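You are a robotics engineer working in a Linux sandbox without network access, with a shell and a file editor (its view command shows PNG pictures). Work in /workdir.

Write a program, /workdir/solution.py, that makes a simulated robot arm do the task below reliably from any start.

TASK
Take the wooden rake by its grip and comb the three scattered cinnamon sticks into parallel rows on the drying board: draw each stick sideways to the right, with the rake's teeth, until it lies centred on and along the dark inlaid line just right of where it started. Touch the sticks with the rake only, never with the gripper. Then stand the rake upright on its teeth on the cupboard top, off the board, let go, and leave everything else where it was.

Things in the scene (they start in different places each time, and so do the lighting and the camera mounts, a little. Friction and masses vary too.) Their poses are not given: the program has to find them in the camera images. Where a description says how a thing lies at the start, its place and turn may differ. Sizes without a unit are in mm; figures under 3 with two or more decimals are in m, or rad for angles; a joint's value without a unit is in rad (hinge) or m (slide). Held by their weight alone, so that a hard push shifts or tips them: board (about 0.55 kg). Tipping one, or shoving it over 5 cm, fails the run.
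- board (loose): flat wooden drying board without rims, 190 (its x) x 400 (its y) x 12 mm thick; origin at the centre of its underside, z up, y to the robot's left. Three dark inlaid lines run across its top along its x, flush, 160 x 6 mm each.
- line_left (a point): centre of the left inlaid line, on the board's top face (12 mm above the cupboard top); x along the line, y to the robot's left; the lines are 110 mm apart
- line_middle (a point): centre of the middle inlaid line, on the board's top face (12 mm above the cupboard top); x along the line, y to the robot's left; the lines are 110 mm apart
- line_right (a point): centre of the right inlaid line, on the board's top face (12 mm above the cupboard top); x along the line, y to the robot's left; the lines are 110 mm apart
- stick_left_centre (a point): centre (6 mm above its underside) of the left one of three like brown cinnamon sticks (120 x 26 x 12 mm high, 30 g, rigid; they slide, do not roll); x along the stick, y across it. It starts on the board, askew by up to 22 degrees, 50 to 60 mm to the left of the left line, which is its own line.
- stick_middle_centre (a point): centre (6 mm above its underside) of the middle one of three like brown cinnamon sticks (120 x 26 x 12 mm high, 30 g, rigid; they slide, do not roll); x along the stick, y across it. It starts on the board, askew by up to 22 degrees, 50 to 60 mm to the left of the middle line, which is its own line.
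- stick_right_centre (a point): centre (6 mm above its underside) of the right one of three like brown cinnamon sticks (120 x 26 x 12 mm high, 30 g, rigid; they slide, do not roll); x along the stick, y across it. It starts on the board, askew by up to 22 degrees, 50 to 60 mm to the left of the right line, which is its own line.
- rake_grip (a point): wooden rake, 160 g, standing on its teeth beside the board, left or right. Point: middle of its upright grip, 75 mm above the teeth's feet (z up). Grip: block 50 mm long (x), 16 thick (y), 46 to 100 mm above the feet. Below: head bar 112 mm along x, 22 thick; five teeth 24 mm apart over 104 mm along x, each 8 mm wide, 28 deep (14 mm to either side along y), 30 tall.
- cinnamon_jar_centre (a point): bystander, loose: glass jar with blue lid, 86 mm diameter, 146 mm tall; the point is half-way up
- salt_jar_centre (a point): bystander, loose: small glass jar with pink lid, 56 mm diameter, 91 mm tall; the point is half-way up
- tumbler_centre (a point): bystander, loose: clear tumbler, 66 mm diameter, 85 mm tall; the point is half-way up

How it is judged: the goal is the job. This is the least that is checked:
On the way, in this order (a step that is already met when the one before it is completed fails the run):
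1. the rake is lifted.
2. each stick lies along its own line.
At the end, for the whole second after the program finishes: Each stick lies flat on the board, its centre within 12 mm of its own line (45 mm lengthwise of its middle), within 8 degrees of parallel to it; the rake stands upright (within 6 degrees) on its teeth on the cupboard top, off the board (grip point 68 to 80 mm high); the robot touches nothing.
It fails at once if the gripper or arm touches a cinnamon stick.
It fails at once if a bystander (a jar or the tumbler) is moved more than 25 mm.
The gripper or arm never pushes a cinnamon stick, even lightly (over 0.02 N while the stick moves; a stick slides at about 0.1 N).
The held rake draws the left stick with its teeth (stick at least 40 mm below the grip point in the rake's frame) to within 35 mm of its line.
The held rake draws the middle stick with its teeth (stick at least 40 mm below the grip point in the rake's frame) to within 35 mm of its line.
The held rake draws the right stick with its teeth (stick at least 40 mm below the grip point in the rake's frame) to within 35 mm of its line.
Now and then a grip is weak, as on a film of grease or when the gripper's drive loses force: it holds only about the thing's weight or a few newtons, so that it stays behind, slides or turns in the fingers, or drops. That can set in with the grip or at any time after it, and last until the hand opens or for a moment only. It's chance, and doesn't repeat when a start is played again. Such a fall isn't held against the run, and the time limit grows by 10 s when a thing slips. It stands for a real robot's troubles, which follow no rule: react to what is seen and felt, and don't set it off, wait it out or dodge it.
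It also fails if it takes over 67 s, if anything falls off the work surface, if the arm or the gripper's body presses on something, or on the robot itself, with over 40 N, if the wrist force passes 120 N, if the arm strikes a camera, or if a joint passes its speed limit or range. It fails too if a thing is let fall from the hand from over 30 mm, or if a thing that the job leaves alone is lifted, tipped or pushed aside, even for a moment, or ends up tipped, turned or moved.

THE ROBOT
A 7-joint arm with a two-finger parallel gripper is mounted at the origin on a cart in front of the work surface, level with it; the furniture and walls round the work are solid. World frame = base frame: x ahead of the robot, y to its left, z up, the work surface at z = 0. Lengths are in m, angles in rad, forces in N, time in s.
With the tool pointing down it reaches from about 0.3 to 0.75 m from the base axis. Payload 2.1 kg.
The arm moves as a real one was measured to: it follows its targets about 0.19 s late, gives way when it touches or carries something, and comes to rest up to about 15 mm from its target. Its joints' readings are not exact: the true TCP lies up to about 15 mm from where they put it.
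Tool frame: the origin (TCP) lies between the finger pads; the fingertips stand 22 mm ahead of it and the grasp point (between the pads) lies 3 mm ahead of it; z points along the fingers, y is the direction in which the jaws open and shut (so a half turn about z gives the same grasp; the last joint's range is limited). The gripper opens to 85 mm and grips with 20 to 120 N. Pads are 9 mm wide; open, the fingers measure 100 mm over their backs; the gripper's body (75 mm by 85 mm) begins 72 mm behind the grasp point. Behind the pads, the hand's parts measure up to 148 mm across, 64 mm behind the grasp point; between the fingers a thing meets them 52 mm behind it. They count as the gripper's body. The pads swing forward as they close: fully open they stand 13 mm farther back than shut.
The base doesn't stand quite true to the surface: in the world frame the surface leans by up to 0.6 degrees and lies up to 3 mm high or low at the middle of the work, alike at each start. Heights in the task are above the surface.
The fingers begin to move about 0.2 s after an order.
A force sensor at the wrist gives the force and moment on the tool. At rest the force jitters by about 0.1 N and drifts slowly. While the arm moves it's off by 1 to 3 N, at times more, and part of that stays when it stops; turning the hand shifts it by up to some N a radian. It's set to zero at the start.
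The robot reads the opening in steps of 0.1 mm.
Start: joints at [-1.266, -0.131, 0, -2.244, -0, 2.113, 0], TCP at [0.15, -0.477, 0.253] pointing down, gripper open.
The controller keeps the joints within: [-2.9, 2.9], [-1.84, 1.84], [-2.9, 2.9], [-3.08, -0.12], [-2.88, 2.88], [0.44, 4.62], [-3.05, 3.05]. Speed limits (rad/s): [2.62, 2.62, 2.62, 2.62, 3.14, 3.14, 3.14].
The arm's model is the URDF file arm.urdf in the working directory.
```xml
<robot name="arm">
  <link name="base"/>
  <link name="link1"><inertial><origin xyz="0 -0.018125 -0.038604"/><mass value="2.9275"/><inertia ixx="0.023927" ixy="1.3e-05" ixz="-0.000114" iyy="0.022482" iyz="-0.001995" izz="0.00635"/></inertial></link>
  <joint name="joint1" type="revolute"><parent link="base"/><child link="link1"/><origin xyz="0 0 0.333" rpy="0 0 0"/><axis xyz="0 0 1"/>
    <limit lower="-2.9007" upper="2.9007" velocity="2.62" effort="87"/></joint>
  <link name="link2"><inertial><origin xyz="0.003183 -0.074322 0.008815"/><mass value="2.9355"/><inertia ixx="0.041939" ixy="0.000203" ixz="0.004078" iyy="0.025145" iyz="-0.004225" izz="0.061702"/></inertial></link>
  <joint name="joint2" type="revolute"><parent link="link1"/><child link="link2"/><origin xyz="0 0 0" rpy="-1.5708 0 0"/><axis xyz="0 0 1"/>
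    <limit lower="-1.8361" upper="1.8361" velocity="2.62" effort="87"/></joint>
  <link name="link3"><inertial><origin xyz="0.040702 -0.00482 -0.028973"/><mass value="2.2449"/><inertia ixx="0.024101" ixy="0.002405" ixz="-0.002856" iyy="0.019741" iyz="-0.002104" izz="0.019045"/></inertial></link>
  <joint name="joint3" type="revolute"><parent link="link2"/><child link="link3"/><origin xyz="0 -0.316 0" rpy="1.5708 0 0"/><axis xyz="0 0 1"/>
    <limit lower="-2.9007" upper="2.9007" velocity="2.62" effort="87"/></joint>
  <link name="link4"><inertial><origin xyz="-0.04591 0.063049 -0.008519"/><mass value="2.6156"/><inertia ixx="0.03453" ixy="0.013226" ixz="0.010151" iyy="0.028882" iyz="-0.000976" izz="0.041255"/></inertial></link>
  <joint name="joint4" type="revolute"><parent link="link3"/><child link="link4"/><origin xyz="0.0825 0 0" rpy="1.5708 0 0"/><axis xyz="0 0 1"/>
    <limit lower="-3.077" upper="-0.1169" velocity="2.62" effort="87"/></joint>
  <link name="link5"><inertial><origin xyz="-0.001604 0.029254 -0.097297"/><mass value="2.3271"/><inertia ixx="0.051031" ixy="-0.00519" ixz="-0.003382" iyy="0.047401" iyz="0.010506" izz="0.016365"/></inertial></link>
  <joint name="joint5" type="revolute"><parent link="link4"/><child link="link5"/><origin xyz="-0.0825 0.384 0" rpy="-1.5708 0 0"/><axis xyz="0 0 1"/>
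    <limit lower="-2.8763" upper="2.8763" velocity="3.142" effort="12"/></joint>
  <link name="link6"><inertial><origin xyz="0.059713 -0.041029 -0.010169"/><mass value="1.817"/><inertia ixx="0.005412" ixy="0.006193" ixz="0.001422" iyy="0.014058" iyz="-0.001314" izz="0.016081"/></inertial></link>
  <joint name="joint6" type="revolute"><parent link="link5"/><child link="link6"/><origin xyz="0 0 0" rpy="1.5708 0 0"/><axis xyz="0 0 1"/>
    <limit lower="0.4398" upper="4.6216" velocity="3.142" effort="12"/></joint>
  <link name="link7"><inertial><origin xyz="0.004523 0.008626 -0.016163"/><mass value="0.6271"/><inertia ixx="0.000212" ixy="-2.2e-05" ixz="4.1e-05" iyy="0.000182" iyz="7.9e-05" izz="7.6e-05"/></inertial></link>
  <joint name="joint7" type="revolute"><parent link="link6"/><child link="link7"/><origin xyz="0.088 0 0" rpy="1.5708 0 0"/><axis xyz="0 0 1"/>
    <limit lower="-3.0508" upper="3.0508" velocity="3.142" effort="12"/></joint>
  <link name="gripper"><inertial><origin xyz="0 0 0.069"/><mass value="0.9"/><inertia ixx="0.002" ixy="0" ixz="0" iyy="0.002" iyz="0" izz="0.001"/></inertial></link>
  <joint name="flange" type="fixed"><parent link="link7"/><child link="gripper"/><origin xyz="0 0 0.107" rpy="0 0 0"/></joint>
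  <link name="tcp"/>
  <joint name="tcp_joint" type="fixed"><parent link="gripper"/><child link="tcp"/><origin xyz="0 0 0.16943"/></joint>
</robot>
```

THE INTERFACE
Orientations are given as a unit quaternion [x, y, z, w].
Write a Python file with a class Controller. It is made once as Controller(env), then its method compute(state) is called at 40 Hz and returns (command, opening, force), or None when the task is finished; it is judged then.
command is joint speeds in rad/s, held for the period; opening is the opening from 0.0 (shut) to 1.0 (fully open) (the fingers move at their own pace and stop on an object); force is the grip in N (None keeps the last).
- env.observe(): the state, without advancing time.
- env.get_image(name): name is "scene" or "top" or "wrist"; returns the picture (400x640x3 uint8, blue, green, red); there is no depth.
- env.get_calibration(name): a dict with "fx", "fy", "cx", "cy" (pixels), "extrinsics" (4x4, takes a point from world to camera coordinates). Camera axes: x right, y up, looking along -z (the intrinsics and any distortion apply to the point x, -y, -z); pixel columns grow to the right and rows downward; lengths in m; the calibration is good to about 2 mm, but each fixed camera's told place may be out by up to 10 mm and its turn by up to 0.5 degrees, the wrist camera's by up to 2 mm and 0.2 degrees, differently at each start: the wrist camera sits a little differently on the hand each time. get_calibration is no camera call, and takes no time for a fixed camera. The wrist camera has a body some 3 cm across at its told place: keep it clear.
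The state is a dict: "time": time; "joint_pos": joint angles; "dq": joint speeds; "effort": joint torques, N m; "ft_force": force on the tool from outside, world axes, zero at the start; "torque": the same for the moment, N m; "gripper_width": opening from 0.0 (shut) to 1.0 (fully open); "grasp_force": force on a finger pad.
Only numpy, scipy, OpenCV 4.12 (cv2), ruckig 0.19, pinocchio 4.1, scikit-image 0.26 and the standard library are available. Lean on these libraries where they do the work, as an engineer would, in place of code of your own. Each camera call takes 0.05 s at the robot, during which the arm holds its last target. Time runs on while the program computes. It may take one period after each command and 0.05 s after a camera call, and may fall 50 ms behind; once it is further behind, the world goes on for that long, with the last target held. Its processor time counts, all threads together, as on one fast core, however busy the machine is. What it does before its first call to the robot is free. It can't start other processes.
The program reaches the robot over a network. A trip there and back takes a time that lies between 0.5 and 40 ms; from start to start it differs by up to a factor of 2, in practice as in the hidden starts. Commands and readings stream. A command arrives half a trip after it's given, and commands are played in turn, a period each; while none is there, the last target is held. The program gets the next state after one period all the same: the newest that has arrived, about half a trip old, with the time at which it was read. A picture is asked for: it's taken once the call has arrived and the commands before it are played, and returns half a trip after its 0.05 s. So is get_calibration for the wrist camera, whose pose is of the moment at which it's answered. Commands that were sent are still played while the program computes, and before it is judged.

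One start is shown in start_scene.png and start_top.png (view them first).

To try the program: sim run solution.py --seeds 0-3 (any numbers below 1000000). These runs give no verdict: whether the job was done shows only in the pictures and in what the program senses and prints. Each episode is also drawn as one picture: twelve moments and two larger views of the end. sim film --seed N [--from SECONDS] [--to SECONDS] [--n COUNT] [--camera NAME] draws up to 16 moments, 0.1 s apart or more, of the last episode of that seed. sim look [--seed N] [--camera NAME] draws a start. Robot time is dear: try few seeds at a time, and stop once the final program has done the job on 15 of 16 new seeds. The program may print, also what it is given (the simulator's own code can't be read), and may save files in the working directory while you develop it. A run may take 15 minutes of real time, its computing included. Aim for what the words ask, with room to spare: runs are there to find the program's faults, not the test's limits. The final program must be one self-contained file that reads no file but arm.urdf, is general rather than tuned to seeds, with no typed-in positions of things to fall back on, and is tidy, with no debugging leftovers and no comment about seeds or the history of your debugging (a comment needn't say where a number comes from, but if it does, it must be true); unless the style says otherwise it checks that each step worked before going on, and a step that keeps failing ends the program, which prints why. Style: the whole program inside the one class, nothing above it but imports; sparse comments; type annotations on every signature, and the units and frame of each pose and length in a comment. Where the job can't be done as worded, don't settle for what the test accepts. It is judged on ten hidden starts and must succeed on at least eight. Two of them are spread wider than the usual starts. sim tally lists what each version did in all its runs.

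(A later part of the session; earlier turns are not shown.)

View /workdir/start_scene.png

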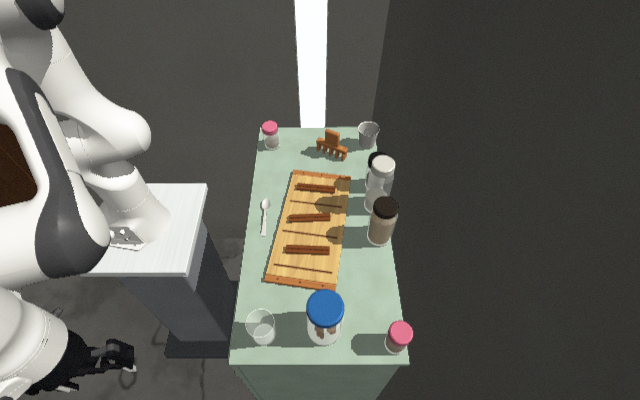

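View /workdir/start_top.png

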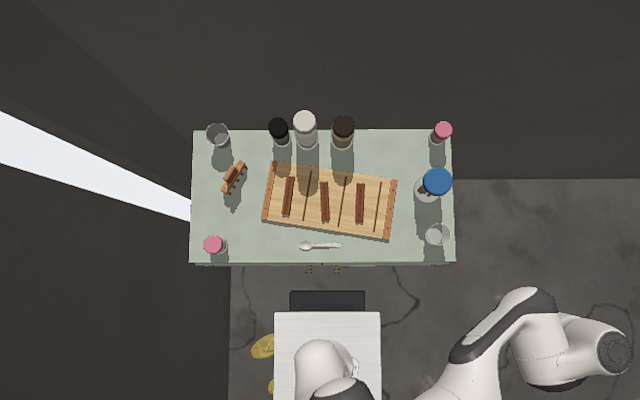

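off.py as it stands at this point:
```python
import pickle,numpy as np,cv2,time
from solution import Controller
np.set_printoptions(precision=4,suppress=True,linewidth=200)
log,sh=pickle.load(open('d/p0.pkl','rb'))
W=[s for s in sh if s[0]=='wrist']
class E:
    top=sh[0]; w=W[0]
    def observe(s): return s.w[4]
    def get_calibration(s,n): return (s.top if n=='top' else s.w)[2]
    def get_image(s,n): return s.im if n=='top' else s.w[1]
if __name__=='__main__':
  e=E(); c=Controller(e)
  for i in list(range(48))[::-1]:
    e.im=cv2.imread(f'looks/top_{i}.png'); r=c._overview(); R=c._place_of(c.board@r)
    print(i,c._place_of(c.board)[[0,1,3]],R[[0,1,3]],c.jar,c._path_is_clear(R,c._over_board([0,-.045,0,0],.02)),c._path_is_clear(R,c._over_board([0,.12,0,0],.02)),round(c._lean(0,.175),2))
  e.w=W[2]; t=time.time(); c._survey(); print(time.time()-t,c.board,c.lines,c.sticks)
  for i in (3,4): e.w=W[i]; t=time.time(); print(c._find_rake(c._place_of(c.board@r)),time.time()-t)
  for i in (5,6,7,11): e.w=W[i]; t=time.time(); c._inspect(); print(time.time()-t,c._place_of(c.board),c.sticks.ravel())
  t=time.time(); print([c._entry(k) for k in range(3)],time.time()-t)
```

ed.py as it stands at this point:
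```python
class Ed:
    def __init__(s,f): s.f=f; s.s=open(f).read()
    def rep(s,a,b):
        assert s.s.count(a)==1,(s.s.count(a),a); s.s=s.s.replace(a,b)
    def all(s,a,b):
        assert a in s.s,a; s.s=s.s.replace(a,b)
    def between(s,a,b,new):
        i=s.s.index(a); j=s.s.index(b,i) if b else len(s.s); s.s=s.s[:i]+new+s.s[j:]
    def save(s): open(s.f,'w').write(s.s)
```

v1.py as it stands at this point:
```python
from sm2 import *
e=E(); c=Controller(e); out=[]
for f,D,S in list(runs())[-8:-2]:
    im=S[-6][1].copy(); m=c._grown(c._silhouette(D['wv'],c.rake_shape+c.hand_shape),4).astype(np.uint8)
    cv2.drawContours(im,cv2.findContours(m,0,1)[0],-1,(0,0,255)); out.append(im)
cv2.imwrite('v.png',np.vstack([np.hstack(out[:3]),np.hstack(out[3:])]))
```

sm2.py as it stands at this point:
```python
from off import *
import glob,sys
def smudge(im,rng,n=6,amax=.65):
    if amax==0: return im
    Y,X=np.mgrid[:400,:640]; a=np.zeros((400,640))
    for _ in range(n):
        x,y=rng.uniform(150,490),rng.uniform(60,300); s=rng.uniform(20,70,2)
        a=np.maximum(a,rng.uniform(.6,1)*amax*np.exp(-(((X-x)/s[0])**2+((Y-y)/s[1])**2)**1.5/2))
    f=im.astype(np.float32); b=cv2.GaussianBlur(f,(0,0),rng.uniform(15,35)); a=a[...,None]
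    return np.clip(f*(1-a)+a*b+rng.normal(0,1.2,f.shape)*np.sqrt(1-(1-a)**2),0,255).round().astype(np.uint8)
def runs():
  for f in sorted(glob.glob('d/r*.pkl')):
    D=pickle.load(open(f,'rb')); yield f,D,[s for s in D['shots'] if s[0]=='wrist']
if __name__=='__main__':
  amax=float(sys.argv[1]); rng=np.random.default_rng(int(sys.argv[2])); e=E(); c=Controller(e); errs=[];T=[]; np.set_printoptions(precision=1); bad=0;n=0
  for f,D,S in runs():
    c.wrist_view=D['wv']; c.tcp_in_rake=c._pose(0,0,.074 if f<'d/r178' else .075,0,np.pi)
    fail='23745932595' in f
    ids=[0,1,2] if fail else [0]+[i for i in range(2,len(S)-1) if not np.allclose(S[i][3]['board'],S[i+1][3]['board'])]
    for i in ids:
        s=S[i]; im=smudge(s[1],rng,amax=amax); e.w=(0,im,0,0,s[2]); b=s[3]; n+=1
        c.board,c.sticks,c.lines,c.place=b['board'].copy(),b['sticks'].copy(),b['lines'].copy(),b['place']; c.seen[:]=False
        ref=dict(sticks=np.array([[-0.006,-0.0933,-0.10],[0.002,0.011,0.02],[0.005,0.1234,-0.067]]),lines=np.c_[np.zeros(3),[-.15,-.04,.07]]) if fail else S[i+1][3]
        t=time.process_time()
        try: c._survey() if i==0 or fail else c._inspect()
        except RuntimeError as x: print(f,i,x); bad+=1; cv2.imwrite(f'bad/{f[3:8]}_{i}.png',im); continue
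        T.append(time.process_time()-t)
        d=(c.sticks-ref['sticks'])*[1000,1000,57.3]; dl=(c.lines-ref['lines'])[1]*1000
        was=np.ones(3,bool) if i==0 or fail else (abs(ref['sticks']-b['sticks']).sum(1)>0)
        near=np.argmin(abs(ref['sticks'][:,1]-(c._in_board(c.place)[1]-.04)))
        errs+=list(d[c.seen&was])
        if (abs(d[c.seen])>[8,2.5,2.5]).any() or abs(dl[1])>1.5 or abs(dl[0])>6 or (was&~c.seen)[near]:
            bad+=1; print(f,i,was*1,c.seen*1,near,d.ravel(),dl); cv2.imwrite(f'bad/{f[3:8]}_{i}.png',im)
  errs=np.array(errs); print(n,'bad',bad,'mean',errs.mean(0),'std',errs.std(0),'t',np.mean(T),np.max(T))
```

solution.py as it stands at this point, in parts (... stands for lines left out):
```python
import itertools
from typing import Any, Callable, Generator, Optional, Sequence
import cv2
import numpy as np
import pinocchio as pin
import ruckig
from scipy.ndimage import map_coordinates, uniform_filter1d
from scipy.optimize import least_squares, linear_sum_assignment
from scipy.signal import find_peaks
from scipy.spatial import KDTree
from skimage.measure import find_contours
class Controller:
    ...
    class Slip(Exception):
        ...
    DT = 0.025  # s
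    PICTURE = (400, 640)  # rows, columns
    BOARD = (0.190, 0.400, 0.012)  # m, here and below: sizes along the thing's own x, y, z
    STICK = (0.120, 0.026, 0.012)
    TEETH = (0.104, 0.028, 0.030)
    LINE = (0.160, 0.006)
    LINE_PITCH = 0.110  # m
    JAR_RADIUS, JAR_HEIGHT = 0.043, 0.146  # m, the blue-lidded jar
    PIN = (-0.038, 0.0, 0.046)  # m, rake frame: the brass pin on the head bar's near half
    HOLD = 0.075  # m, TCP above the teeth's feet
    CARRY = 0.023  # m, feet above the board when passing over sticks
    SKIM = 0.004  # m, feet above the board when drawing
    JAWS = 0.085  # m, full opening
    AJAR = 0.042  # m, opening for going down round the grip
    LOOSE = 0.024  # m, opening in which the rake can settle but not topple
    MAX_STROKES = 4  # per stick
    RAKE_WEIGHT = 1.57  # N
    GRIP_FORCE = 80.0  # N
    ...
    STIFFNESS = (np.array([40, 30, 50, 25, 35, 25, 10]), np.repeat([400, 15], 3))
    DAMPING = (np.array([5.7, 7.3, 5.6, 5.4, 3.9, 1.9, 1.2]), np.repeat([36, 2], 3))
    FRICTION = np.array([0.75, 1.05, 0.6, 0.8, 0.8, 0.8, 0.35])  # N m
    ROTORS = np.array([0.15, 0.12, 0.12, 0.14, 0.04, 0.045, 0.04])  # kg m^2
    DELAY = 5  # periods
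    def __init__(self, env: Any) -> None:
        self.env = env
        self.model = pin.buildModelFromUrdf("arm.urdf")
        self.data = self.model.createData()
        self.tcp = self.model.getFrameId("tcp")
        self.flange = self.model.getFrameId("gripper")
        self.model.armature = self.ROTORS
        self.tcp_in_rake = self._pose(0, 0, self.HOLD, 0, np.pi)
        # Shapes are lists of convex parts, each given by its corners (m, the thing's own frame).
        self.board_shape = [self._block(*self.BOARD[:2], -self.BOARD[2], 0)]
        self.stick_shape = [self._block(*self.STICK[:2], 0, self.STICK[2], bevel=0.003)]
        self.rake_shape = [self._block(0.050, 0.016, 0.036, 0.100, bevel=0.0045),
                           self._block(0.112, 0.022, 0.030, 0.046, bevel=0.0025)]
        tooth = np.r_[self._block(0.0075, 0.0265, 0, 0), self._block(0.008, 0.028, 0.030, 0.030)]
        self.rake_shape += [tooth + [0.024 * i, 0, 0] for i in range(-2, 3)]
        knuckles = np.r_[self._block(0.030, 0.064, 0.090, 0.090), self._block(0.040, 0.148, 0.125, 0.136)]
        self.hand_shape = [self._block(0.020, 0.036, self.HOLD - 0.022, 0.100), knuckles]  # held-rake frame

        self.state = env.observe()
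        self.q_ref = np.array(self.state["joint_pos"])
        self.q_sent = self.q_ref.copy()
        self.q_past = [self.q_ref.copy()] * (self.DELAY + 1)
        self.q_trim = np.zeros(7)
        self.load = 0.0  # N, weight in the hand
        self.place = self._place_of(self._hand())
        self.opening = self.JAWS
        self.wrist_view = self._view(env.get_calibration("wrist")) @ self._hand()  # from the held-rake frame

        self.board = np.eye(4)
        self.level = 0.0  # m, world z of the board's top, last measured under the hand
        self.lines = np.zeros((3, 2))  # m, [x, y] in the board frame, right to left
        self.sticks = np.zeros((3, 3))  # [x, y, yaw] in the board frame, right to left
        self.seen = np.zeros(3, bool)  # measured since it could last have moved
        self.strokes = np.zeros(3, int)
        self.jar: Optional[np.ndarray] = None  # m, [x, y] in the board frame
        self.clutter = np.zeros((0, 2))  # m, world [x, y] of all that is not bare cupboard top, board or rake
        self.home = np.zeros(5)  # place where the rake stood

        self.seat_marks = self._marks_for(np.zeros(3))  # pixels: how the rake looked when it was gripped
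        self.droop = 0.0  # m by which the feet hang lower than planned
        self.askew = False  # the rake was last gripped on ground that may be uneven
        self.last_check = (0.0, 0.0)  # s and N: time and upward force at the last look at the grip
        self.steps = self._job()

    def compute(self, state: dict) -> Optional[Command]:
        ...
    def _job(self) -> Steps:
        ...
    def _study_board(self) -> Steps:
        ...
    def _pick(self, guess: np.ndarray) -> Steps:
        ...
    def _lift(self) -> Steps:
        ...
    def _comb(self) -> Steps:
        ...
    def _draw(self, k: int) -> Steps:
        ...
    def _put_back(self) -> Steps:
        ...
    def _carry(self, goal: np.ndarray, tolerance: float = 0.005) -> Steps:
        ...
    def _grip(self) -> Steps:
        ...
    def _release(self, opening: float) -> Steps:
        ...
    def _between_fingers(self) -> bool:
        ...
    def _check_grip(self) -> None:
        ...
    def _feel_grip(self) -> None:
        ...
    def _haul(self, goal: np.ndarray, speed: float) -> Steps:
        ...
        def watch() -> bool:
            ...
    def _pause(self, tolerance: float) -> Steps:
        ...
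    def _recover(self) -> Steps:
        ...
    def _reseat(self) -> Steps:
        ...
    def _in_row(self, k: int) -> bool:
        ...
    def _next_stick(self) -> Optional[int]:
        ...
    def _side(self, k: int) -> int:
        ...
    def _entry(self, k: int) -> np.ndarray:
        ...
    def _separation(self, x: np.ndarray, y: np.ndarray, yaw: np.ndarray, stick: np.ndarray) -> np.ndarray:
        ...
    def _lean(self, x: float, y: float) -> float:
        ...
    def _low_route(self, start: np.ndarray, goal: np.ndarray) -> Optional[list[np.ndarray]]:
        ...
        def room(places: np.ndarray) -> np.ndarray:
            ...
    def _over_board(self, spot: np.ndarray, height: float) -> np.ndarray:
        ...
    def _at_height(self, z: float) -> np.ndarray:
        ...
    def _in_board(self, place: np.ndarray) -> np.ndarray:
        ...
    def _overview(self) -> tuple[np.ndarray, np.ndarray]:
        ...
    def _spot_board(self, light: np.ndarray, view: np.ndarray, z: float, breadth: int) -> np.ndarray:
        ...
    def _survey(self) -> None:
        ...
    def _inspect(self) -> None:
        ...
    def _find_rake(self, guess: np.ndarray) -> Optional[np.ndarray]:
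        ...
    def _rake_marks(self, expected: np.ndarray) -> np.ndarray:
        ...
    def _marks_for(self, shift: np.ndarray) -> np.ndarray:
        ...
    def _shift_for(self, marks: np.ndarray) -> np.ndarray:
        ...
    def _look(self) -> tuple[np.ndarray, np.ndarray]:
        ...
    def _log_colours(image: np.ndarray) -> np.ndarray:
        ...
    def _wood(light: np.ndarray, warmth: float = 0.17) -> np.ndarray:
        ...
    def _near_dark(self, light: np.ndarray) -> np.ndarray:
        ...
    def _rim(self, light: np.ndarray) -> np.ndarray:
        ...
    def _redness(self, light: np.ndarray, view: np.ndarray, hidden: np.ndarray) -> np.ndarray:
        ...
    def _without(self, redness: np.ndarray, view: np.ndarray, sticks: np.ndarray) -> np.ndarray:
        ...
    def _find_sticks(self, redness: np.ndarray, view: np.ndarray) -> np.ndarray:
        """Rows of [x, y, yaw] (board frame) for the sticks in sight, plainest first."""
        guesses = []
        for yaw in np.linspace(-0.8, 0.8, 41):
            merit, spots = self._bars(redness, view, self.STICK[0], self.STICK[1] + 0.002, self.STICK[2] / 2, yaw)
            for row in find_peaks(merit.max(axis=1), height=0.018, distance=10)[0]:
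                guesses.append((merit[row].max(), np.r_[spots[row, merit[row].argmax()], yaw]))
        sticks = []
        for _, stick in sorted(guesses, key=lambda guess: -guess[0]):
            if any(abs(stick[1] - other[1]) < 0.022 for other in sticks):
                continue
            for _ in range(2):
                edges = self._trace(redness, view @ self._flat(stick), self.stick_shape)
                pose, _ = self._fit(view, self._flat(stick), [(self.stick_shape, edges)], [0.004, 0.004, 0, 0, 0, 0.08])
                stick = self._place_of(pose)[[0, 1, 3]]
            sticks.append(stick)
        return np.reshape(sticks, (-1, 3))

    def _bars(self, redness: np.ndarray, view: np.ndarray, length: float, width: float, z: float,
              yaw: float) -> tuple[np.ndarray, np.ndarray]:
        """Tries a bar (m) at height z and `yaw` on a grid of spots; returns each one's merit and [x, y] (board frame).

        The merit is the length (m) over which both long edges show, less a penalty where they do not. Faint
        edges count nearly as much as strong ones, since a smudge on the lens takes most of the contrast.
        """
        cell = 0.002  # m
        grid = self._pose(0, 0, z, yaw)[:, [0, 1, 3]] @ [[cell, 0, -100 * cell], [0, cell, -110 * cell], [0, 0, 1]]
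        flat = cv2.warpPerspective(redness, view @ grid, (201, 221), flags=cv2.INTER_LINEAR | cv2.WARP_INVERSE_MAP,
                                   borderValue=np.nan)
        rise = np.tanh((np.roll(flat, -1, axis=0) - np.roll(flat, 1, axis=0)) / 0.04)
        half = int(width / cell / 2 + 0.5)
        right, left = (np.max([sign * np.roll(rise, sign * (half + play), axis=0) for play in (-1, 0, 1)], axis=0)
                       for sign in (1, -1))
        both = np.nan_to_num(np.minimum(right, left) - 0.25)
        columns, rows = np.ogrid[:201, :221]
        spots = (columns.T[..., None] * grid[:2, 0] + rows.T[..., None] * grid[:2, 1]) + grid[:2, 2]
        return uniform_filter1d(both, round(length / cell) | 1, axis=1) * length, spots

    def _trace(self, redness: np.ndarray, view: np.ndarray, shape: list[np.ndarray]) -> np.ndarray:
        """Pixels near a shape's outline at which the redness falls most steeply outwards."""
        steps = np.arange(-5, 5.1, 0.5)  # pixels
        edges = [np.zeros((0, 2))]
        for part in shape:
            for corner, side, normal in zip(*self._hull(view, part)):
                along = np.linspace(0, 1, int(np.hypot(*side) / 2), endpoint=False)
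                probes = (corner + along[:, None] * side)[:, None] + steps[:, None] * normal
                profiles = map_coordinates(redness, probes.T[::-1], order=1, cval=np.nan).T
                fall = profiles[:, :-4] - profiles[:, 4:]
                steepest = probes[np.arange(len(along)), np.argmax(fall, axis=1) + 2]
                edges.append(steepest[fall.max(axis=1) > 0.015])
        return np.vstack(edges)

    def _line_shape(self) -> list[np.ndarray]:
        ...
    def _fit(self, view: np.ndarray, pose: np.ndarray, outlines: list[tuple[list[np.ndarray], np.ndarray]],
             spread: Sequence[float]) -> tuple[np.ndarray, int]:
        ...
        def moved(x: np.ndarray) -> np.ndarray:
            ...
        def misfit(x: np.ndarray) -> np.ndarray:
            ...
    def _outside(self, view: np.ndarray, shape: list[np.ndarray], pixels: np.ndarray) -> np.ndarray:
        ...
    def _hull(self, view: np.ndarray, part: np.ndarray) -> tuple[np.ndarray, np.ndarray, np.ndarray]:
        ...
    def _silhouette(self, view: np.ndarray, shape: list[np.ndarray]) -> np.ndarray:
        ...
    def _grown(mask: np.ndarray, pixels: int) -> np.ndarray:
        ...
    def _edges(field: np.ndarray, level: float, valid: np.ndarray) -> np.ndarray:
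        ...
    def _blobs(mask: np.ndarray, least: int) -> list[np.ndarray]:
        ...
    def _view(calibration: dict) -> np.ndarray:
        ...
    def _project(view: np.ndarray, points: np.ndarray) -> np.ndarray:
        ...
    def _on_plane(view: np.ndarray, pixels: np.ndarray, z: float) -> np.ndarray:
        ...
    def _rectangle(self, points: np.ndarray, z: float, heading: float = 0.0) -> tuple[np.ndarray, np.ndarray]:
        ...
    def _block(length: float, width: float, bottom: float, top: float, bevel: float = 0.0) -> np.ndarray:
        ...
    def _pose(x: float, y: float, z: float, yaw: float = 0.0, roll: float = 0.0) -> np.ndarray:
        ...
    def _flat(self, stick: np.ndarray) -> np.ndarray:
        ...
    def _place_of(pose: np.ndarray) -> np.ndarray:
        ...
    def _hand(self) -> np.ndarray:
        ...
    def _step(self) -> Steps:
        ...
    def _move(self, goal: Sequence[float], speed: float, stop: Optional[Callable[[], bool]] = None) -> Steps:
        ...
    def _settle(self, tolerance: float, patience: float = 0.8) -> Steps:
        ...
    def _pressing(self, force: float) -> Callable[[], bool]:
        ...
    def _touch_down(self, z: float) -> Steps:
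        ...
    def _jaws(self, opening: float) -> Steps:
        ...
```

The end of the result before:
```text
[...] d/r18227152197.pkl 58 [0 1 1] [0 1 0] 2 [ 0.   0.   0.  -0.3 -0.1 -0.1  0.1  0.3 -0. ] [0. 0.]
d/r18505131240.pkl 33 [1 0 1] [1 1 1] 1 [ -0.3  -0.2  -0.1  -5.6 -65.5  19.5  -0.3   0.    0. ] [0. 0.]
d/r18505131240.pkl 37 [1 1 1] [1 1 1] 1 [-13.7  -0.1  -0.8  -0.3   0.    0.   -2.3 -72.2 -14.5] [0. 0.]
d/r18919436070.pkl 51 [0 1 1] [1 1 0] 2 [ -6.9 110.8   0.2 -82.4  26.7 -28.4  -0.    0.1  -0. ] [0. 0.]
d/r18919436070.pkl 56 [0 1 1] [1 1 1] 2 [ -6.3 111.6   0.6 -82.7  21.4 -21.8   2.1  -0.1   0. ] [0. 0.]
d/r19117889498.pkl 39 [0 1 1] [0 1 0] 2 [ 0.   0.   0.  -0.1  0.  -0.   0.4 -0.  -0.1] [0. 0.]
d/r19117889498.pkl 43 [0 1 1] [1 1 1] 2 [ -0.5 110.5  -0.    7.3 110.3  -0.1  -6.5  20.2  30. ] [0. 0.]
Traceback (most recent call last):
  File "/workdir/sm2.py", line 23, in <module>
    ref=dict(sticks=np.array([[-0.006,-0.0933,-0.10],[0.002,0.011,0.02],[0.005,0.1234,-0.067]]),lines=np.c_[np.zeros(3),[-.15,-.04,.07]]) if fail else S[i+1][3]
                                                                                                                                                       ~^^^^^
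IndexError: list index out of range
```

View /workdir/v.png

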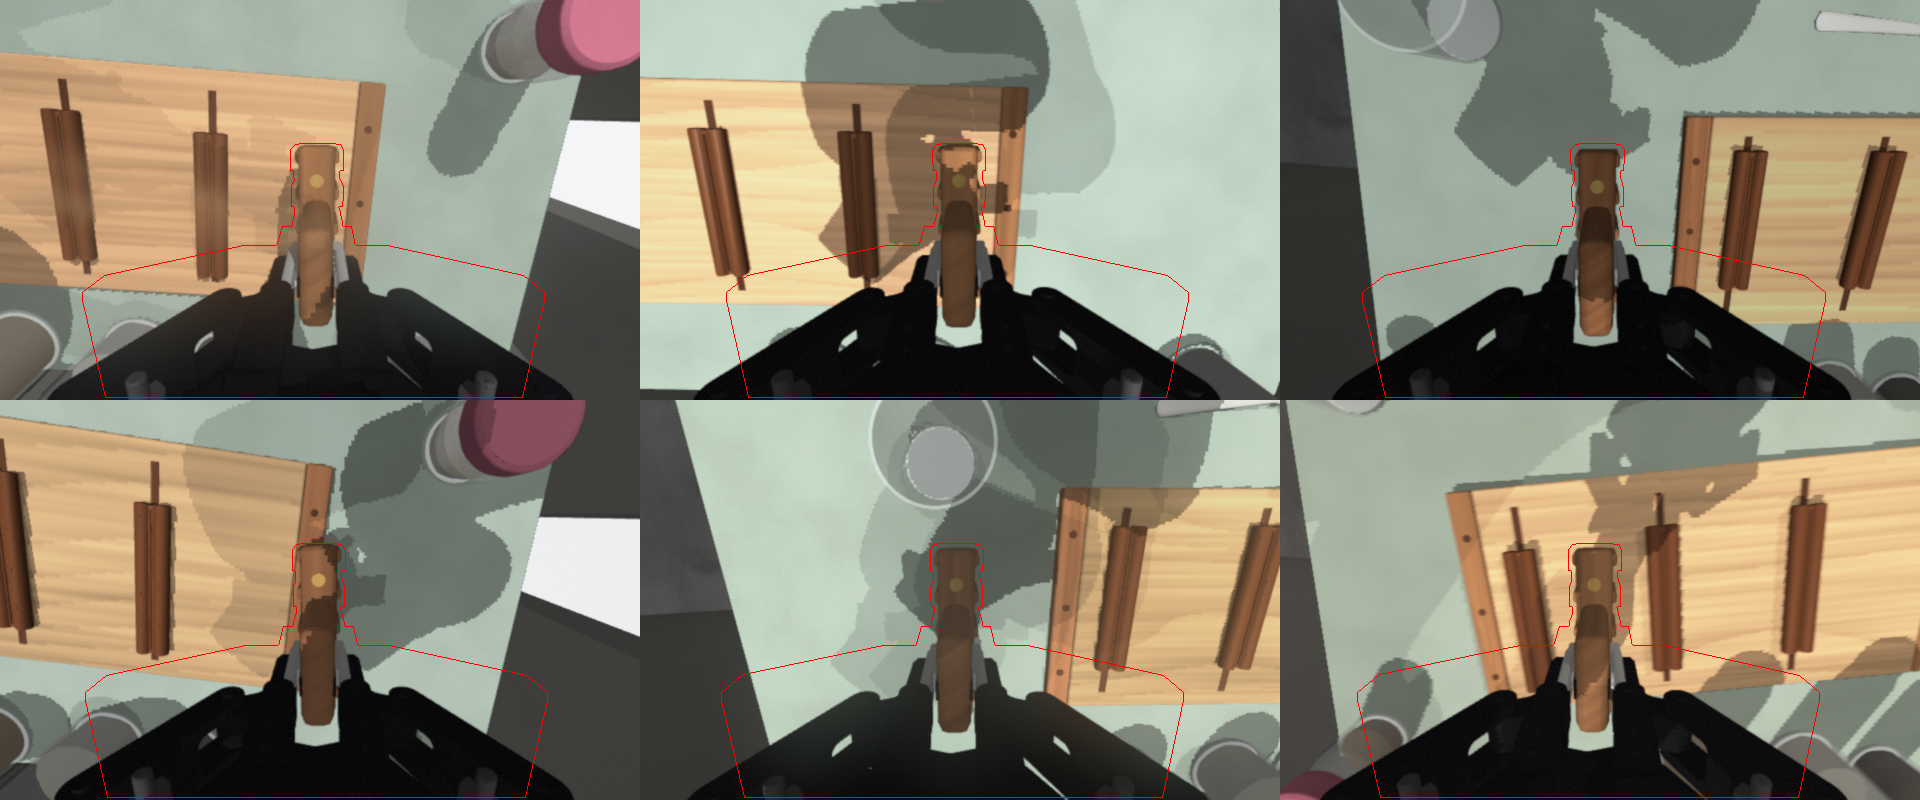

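```bash
cd /workdir && export OMP_NUM_THREADS=1 OPENBLAS_NUM_THREADS=1 && cat > mkref.py <<'E'
from off import *
import v_before_smudge as old, glob
e=E(); c=old.Controller(e); R=[]
for f in sorted(glob.glob('d/r*.pkl')):
    D=pickle.load(open(f,'rb')); S=[s for s in D['shots'] if s[0]=='wrist']
    c.wrist_view=D['wv']; c.tcp_in_rake=c._pose(0,0,.074 if f<'d/r178' else .075,0,np.pi)
    fail='23745932595' in f
    ids=[0,1,2] if fail else [0]+[i for i in range(2,len(S)-1) if not np.allclose(S[i][3]['board'],S[i+1][3]['board']) and S[i][2]['gripper_width']<.3]
    for i in ids:
        s=S[i]; b=s[3]; e.w=(0,s[1],0,0,s[2]); c.board,c.sticks,c.lines,c.place=b['board'].copy(),b['sticks'].copy(),b['lines'].copy(),b['place']; c.seen[:]=False
        if fail: ref=np.array([[-0.006,-0.0933,-0.10],[0.002,0.011,0.02],[0.005,0.1234,-0.067]]),np.c_[np.zeros(3),[-.15,-.04,.07]],np.ones(3,bool)
        else:
            c._survey() if i==0 else c._inspect(); ref=c.sticks.copy(),c.lines.copy(),c.seen.copy()
        R.append((f[3:8]+f'_{i}',i==0 or fail,s,D['wv'],c.tcp_in_rake,ref))
pickle.dump(R,open('ref.pkl','wb')); print(len(R))
import numpy as np
wv=D['wv']
# where the hand's outline pixels lie
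for px,z in (((290,240),.053),((283,262),.075),((268,285),.085),((220,287),.09),((220,287),.10),((55,400),.136)):
    print(px,z,c._on_plane(wv,np.array([px]),z))
E
python mkref.py
python - <<'E'
s=open('sm2.py').read(); s=s[:s.index("if __name__")]+'''if __name__=='__main__':
  amax=float(sys.argv[1]); rng=np.random.default_rng(int(sys.argv[2])); e=E(); c=Controller(e); errs=[];T=[]; np.set_printoptions(precision=1); bad=0;n=0
  if len(sys.argv)>3:
    import v_before_smudge as old; c=old.Controller(e)
  for f,sv,s,c.wrist_view,c.tcp_in_rake,(st,ln,was) in pickle.load(open('ref.pkl','rb')):
        im=smudge(s[1],rng,amax=0 if f.startswith('23745') else amax); e.w=(0,im,0,0,s[2]); b=s[3]; n+=1
        c.board,c.sticks,c.lines,c.place=b['board'].copy(),b['sticks'].copy(),b['lines'].copy(),b['place']; c.seen[:]=False
        t=time.process_time()
        try: c._survey() if sv else c._inspect()
        except RuntimeError as x: print(f,x); bad+=1; cv2.imwrite(f'bad/{f}.png',im); continue
        T.append(time.process_time()-t)
        d=(c.sticks-st)*[1000,1000,57.3]; dl=(c.lines-ln)[1]*1000
        near=np.argmin(abs(st[:,1]-(c._in_board(c.place)[1]-.04)))
        errs+=list(d[c.seen&was])
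        if (abs(d[c.seen])>[12,3,2.5]).any() or abs(dl[1])>1.5 or abs(dl[0])>6 or (was&~c.seen)[near]:
            bad+=1; print(f,was*1,c.seen*1,near,d.ravel(),dl); cv2.imwrite(f'bad/{f}.png',im)
  errs=np.array(errs); print(n,'bad',bad,'median',np.median(errs,0).round(2).tolist(),'p95',np.percentile(abs(errs),95,0),'t',np.mean(T),np.max(T))
'''
open('sm2.py','w').write(s)
E
```

```text
181
(290, 240) 0.053 [[-0.0036 -0.0162]]
(283, 262) 0.075 [[-0.0006 -0.0179]]
(268, 285) 0.085 [[ 0.007  -0.0245]]
(220, 287) 0.09 [[ 0.0051 -0.0471]]
(220, 287) 0.1 [[-0.0011 -0.0435]]
(55, 400) 0.136 [[ 0.0232 -0.0946]]
```

```bash
cd /workdir && export OMP_NUM_THREADS=1 OPENBLAS_NUM_THREADS=1 && python - <<'E'
from ed import Ed
e=Ed('solution.py')
e.between("        knuckles = np.r_[self._block(0.030","\n        self.state = env.observe()",'''        fingers = np.r_[self._block(0.009, 0.032, 0.053, 0.053), self._block(0.009, 0.042, 0.090, 0.090)]
        knuckles = np.r_[self._block(0.004, 0.086, 0.100, 0.100), self._block(0.004, 0.110, 0.136, 0.136)]
        self.hand_shape = [fingers, knuckles]  # held-rake frame, shut on the grip
''')
e.save()
E
python v1.py
cat > mer.py <<'E'
from sm2 import *
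e=E(); c=Controller(e); rng=np.random.default_rng(1); amax=float(sys.argv[1]); tr=[];fa=[]
for f,sv,s,c.wrist_view,c.tcp_in_rake,(st,ln,was) in pickle.load(open('ref.pkl','rb')):
    im=smudge(s[1],rng,amax=0 if f.startswith('23745') else amax); e.w=(0,im,0,0,s[2]); b=s[3]
    c.board,c.sticks,c.lines,c.place=b['board'].copy(),b['sticks'].copy(),b['lines'].copy(),b['place']
    got={}
    def fs(r,v): got['a']=r,v; return st
    c._find_sticks=fs
    try: c._survey() if sv else c._inspect()
    except RuntimeError: pass
    if not got: continue
    r,v=got['a']; best=np.zeros(3); wf=(0,)
    for yaw in np.linspace(-.8,.8,41):
        m,sp=c._bars(r,v,.12,.028,.006,yaw); dy=abs(sp[...,1:2]-st[:,1])
        for k in range(3): best[k]=max(best[k],m[dy[...,k]<.01].max())
        mm=np.where(dy.min(2)>.022,m,0); i=np.unravel_index(mm.argmax(),mm.shape)
        wf=max(wf,(mm[i],f,round(yaw,2),str(sp[i])))
    near=np.argmin(abs(st[:,1]-(c._in_board(c.place)[1]-.04)))
    tr+=[(round(best[k],3),f,k) for k in range(3) if was[k] and (sv or k==near)]; fa.append(wf)
print(sorted(tr)[:12],np.percentile([t[0] for t in tr],[10,50])); print(*sorted(fa)[-10:],sep='\n')
E
python mer.py 0 & python mer.py .65 > m2.txt; wait; cat m2.txt
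```

View /workdir/v.png

```text
[(np.float64(0.0), '18505_33', 1), (np.float64(0.004), '17822_20', 1), (np.float64(0.004), '17846_29', 2), (np.float64(0.004), '21523_28', 1), (np.float64(0.004), '21792_43', 2), (np.float64(0.004), '22577_32', 1), (np.float64(0.005), '18919_51', 2), (np.float64(0.005), '20808_64', 2), (np.float64(0.005), '21324_28', 1), (np.float64(0.005), '21940_42', 2), (np.float64(0.006), '21324_39', 2), (np.float64(0.006), '21792_32', 1)] [0.009 0.063]
(np.float32(0.046705406), '21980_37', np.float64(0.44), '[0.0499 0.1429]')
(np.float32(0.04673994), '21523_17', np.float64(0.36), '[0.0703 0.1483]')
(np.float32(0.046826802), '21324_0', np.float64(0.44), '[ 0.0564 -0.0729]')
(np.float32(0.048979864), '18505_33', np.float64(0.04), '[-0.0341 -0.0494]')
(np.float32(0.04919244), '17848_17', np.float64(0.32), '[0.0616 0.151 ]')
(np.float32(0.050515346), '21980_21', np.float64(0.48), '[0.0495 0.143 ]')
(np.float32(0.051655725), '21980_26', np.float64(0.4), '[0.044  0.1424]')
(np.float32(0.05739171), '17848_12', np.float64(-0.4), '[ 0.0077 -0.0076]')
(np.float32(0.07273622), '18505_17', np.float64(0.0), '[ 0.002 -0.156]')
(np.float32(0.07422078), '21358_27', np.float64(0.0), '[-0.02 -0.05]')
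[(np.float64(0.001), '18505_33', 1), (np.float64(0.003), '18919_51', 2), (np.float64(0.003), '21523_28', 1), (np.float64(0.004), '17822_20', 1), (np.float64(0.004), '17846_29', 2), (np.float64(0.004), '21792_43', 2), (np.float64(0.004), '21940_42', 2), (np.float64(0.004), '22577_32', 1), (np.float64(0.004), '22662_18', 0), (np.float64(0.005), '17848_36', 2), (np.float64(0.005), '18227_47', 1), (np.float64(0.005), '20229_40', 2)] [0.009 0.061]
(np.float32(0.04684361), '21980_37', np.float64(0.44), '[0.0499 0.1429]')
(np.float32(0.047012858), '21324_0', np.float64(0.44), '[ 0.0564 -0.0729]')
(np.float32(0.047312353), '21523_22', np.float64(0.36), '[0.0703 0.1483]')
(np.float32(0.047386467), '21523_17', np.float64(-0.2), '[ 0.0592 -0.01  ]')
(np.float32(0.048310477), '17848_12', np.float64(0.36), '[0.0625 0.1518]')
(np.float32(0.050587036), '21980_21', np.float64(0.48), '[0.0495 0.143 ]')
(np.float32(0.052262813), '21980_26', np.float64(0.4), '[0.044  0.1424]')
(np.float32(0.052572977), '21358_27', np.float64(0.0), '[-0.018 -0.05 ]')
(np.float32(0.05905902), '18505_17', np.float64(0.0), '[ 0.006 -0.156]')
(np.float32(0.07350627), '17848_17', np.float64(-0.4), '[-0.0076 -0.0077]')
```

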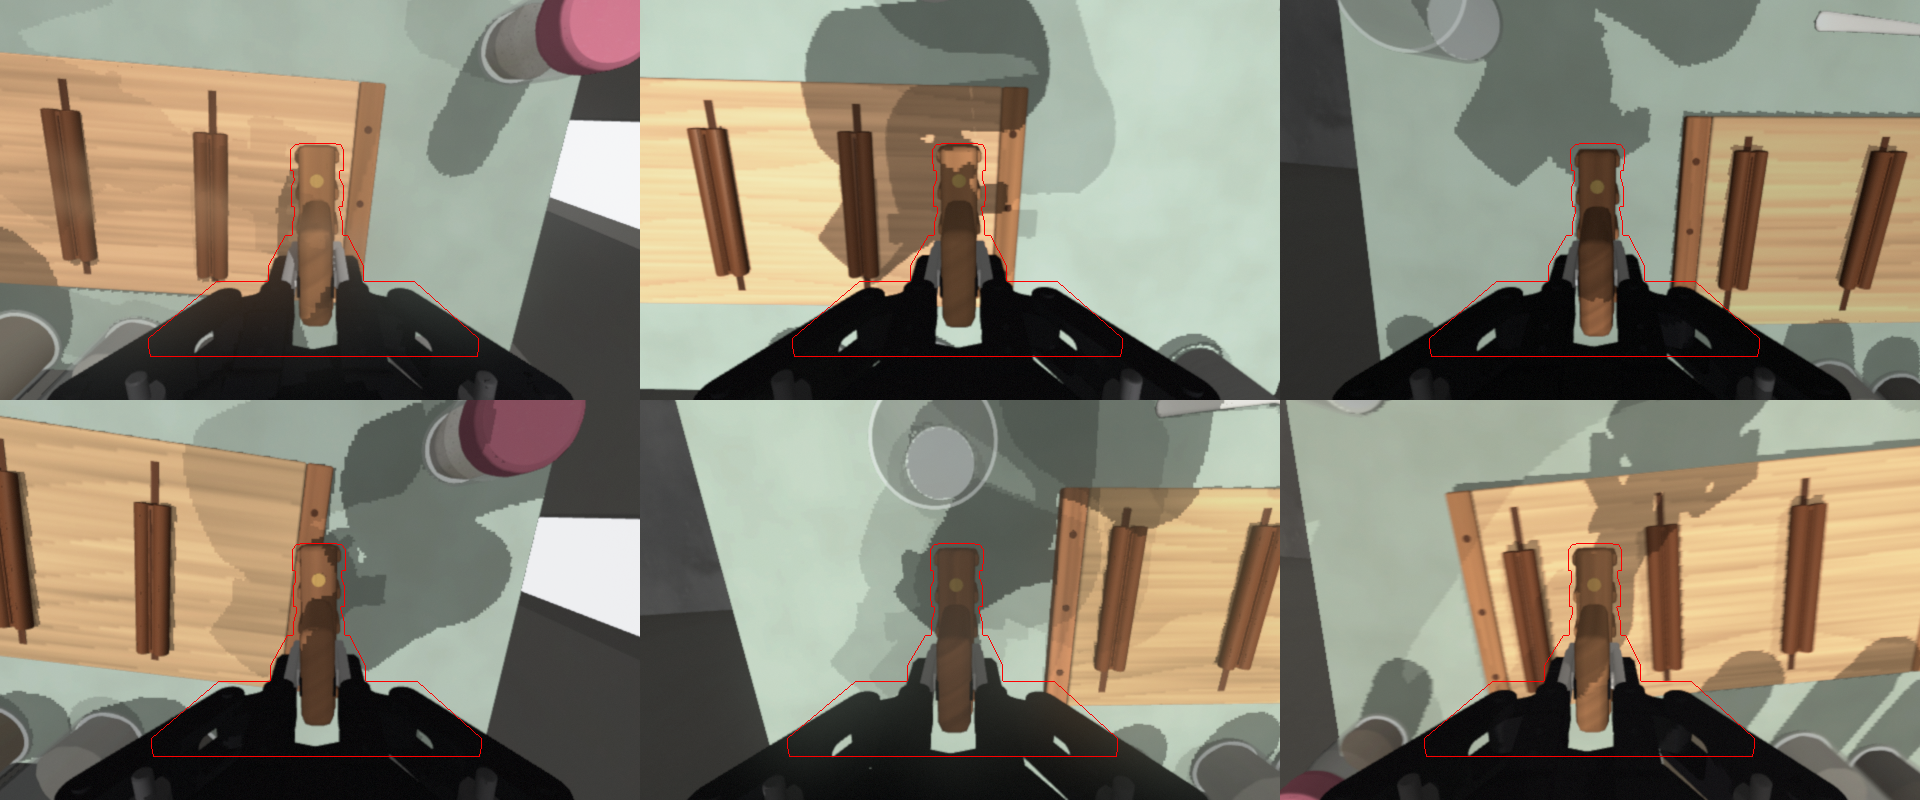

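```bash
cd /workdir && export OMP_NUM_THREADS=1 OPENBLAS_NUM_THREADS=1 && python - <<'E'
from ed import Ed
e=Ed('solution.py')
e.rep("self._block(0.004, 0.110, 0.136, 0.136)","self._block(0.050, 0.148, 0.136, 0.136) + [0.024, 0, 0]")
e.between("        The merit is the length","    def _trace",'''        The merit is the length (m) over which it is redder than both its flanks, less a penalty where it is not.
        Faint contrast counts nearly as much as strong, since a smudge on the lens takes most of it away.
        """
        cell = 0.002  # m
        grid = self._pose(0, 0, z, yaw)[:, [0, 1, 3]] @ [[cell, 0, -100 * cell], [0, cell, -110 * cell], [0, 0, 1]]
        flat = cv2.warpPerspective(redness, view @ grid, (201, 221), flags=cv2.INTER_LINEAR | cv2.WARP_INVERSE_MAP,
                                   borderValue=np.nan)
        flat = (np.roll(flat, -1, axis=1) + flat + np.roll(flat, 1, axis=1)) / 3
        half = int(width / 2 / cell)
        core = np.min([np.roll(flat, i, axis=0) for i in range(1 - half, half)], axis=0)
        flanks = np.max([np.roll(flat, i, axis=0) for i in (-half - 2, half + 2)], axis=0)
        support = np.nan_to_num(np.tanh(np.maximum(core - flanks, 0) / 0.02) - 0.25)
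        spots = np.dstack(np.meshgrid(range(201), range(221))) @ grid[:2, :2].T + grid[:2, 2]
        return uniform_filter1d(support, round(length / cell) | 1, axis=1) * length, spots

''')
e.rep("self.STICK[0], self.STICK[1] + 0.002, self.STICK[2] / 2","*self.STICK[:2], self.STICK[2] / 2")
e.save()
E
sed -i 's/.12,.028,.006/.12,.026,.006/; s/if was\[k\] and (sv or k==near)/if was[k] and (sv or (k==near and abs(st[k,1]-ln[k,1])<.01))/; s/round(best\[k\],3)/round(float(best[k]),3)/' mer.py
python mer.py 0 & python mer.py .65 > m2.txt; wait; cat m2.txt
```

```text
[(0.006, '17848_36', 2), (0.008, '23016_41', 1), (0.045, '17161_9', 2), (0.059, '17157_7', 1), (0.059, '21523_42', 2), (0.059, '21893_25', 0), (0.059, '21893_49', 2), (0.059, '22577_48', 2), (0.059, '23016_55', 2), (0.06, '21324_33', 1), (0.06, '22662_23', 0), (0.06, '23016_23', 0)] [0.062  0.0895]
(np.float32(0.045737263), '18505_17', np.float64(-0.4), '[ 0.0407 -0.0064]')
(np.float32(0.04584284), '21893_0', np.float64(-0.4), '[ 0.0704 -0.121 ]')
(np.float32(0.046155803), '21980_21', np.float64(0.44), '[-0.0505  0.0978]')
(np.float32(0.04690414), '21980_0', np.float64(0.36), '[0.0509 0.1431]')
(np.float32(0.04723848), '21523_22', np.float64(0.36), '[0.0703 0.1483]')
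(np.float32(0.047401614), '22662_0', np.float64(-0.44), '[ 0.0662 -0.113 ]')
(np.float32(0.047547065), '21980_32', np.float64(0.4), '[0.0503 0.1429]')
(np.float32(0.047684062), '21980_37', np.float64(0.44), '[0.0499 0.1429]')
(np.float32(0.04917146), '21980_26', np.float64(0.44), '[0.0499 0.1429]')
(np.float32(0.05593111), '17848_12', np.float64(-0.4), '[ 0.0077 -0.0076]')
[(0.005, '17848_36', 2), (0.008, '23016_41', 1), (0.043, '17161_9', 2), (0.056, '17848_17', 0), (0.058, '17157_7', 1), (0.058, '21523_42', 2), (0.058, '22662_23', 0), (0.058, '23016_23', 0), (0.058, '23016_55', 2), (0.059, '21324_33', 1), (0.059, '21893_25', 0), (0.059, '21893_49', 2)] [0.061 0.086]
(np.float32(0.045262266), '22662_0', np.float64(-0.44), '[ 0.0662 -0.113 ]')
(np.float32(0.04533107), '21980_0', np.float64(0.4), '[0.0522 0.1437]')
(np.float32(0.045387935), '21523_32', np.float64(0.4), '[0.074  0.1485]')
(np.float32(0.04555701), '21523_28', np.float64(0.4), '[0.074  0.1485]')
(np.float32(0.0457373), '18505_17', np.float64(-0.4), '[ 0.0407 -0.0064]')
(np.float32(0.047020257), '21523_22', np.float64(0.36), '[0.0703 0.1483]')
(np.float32(0.04730347), '21980_32', np.float64(0.4), '[0.0503 0.1429]')
(np.float32(0.047687422), '21980_37', np.float64(0.44), '[0.0499 0.1429]')
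(np.float32(0.04917167), '21980_26', np.float64(0.44), '[0.0499 0.1429]')
(np.float32(0.07244197), '17848_17', np.float64(-0.4), '[-0.0031 -0.0074]')
```

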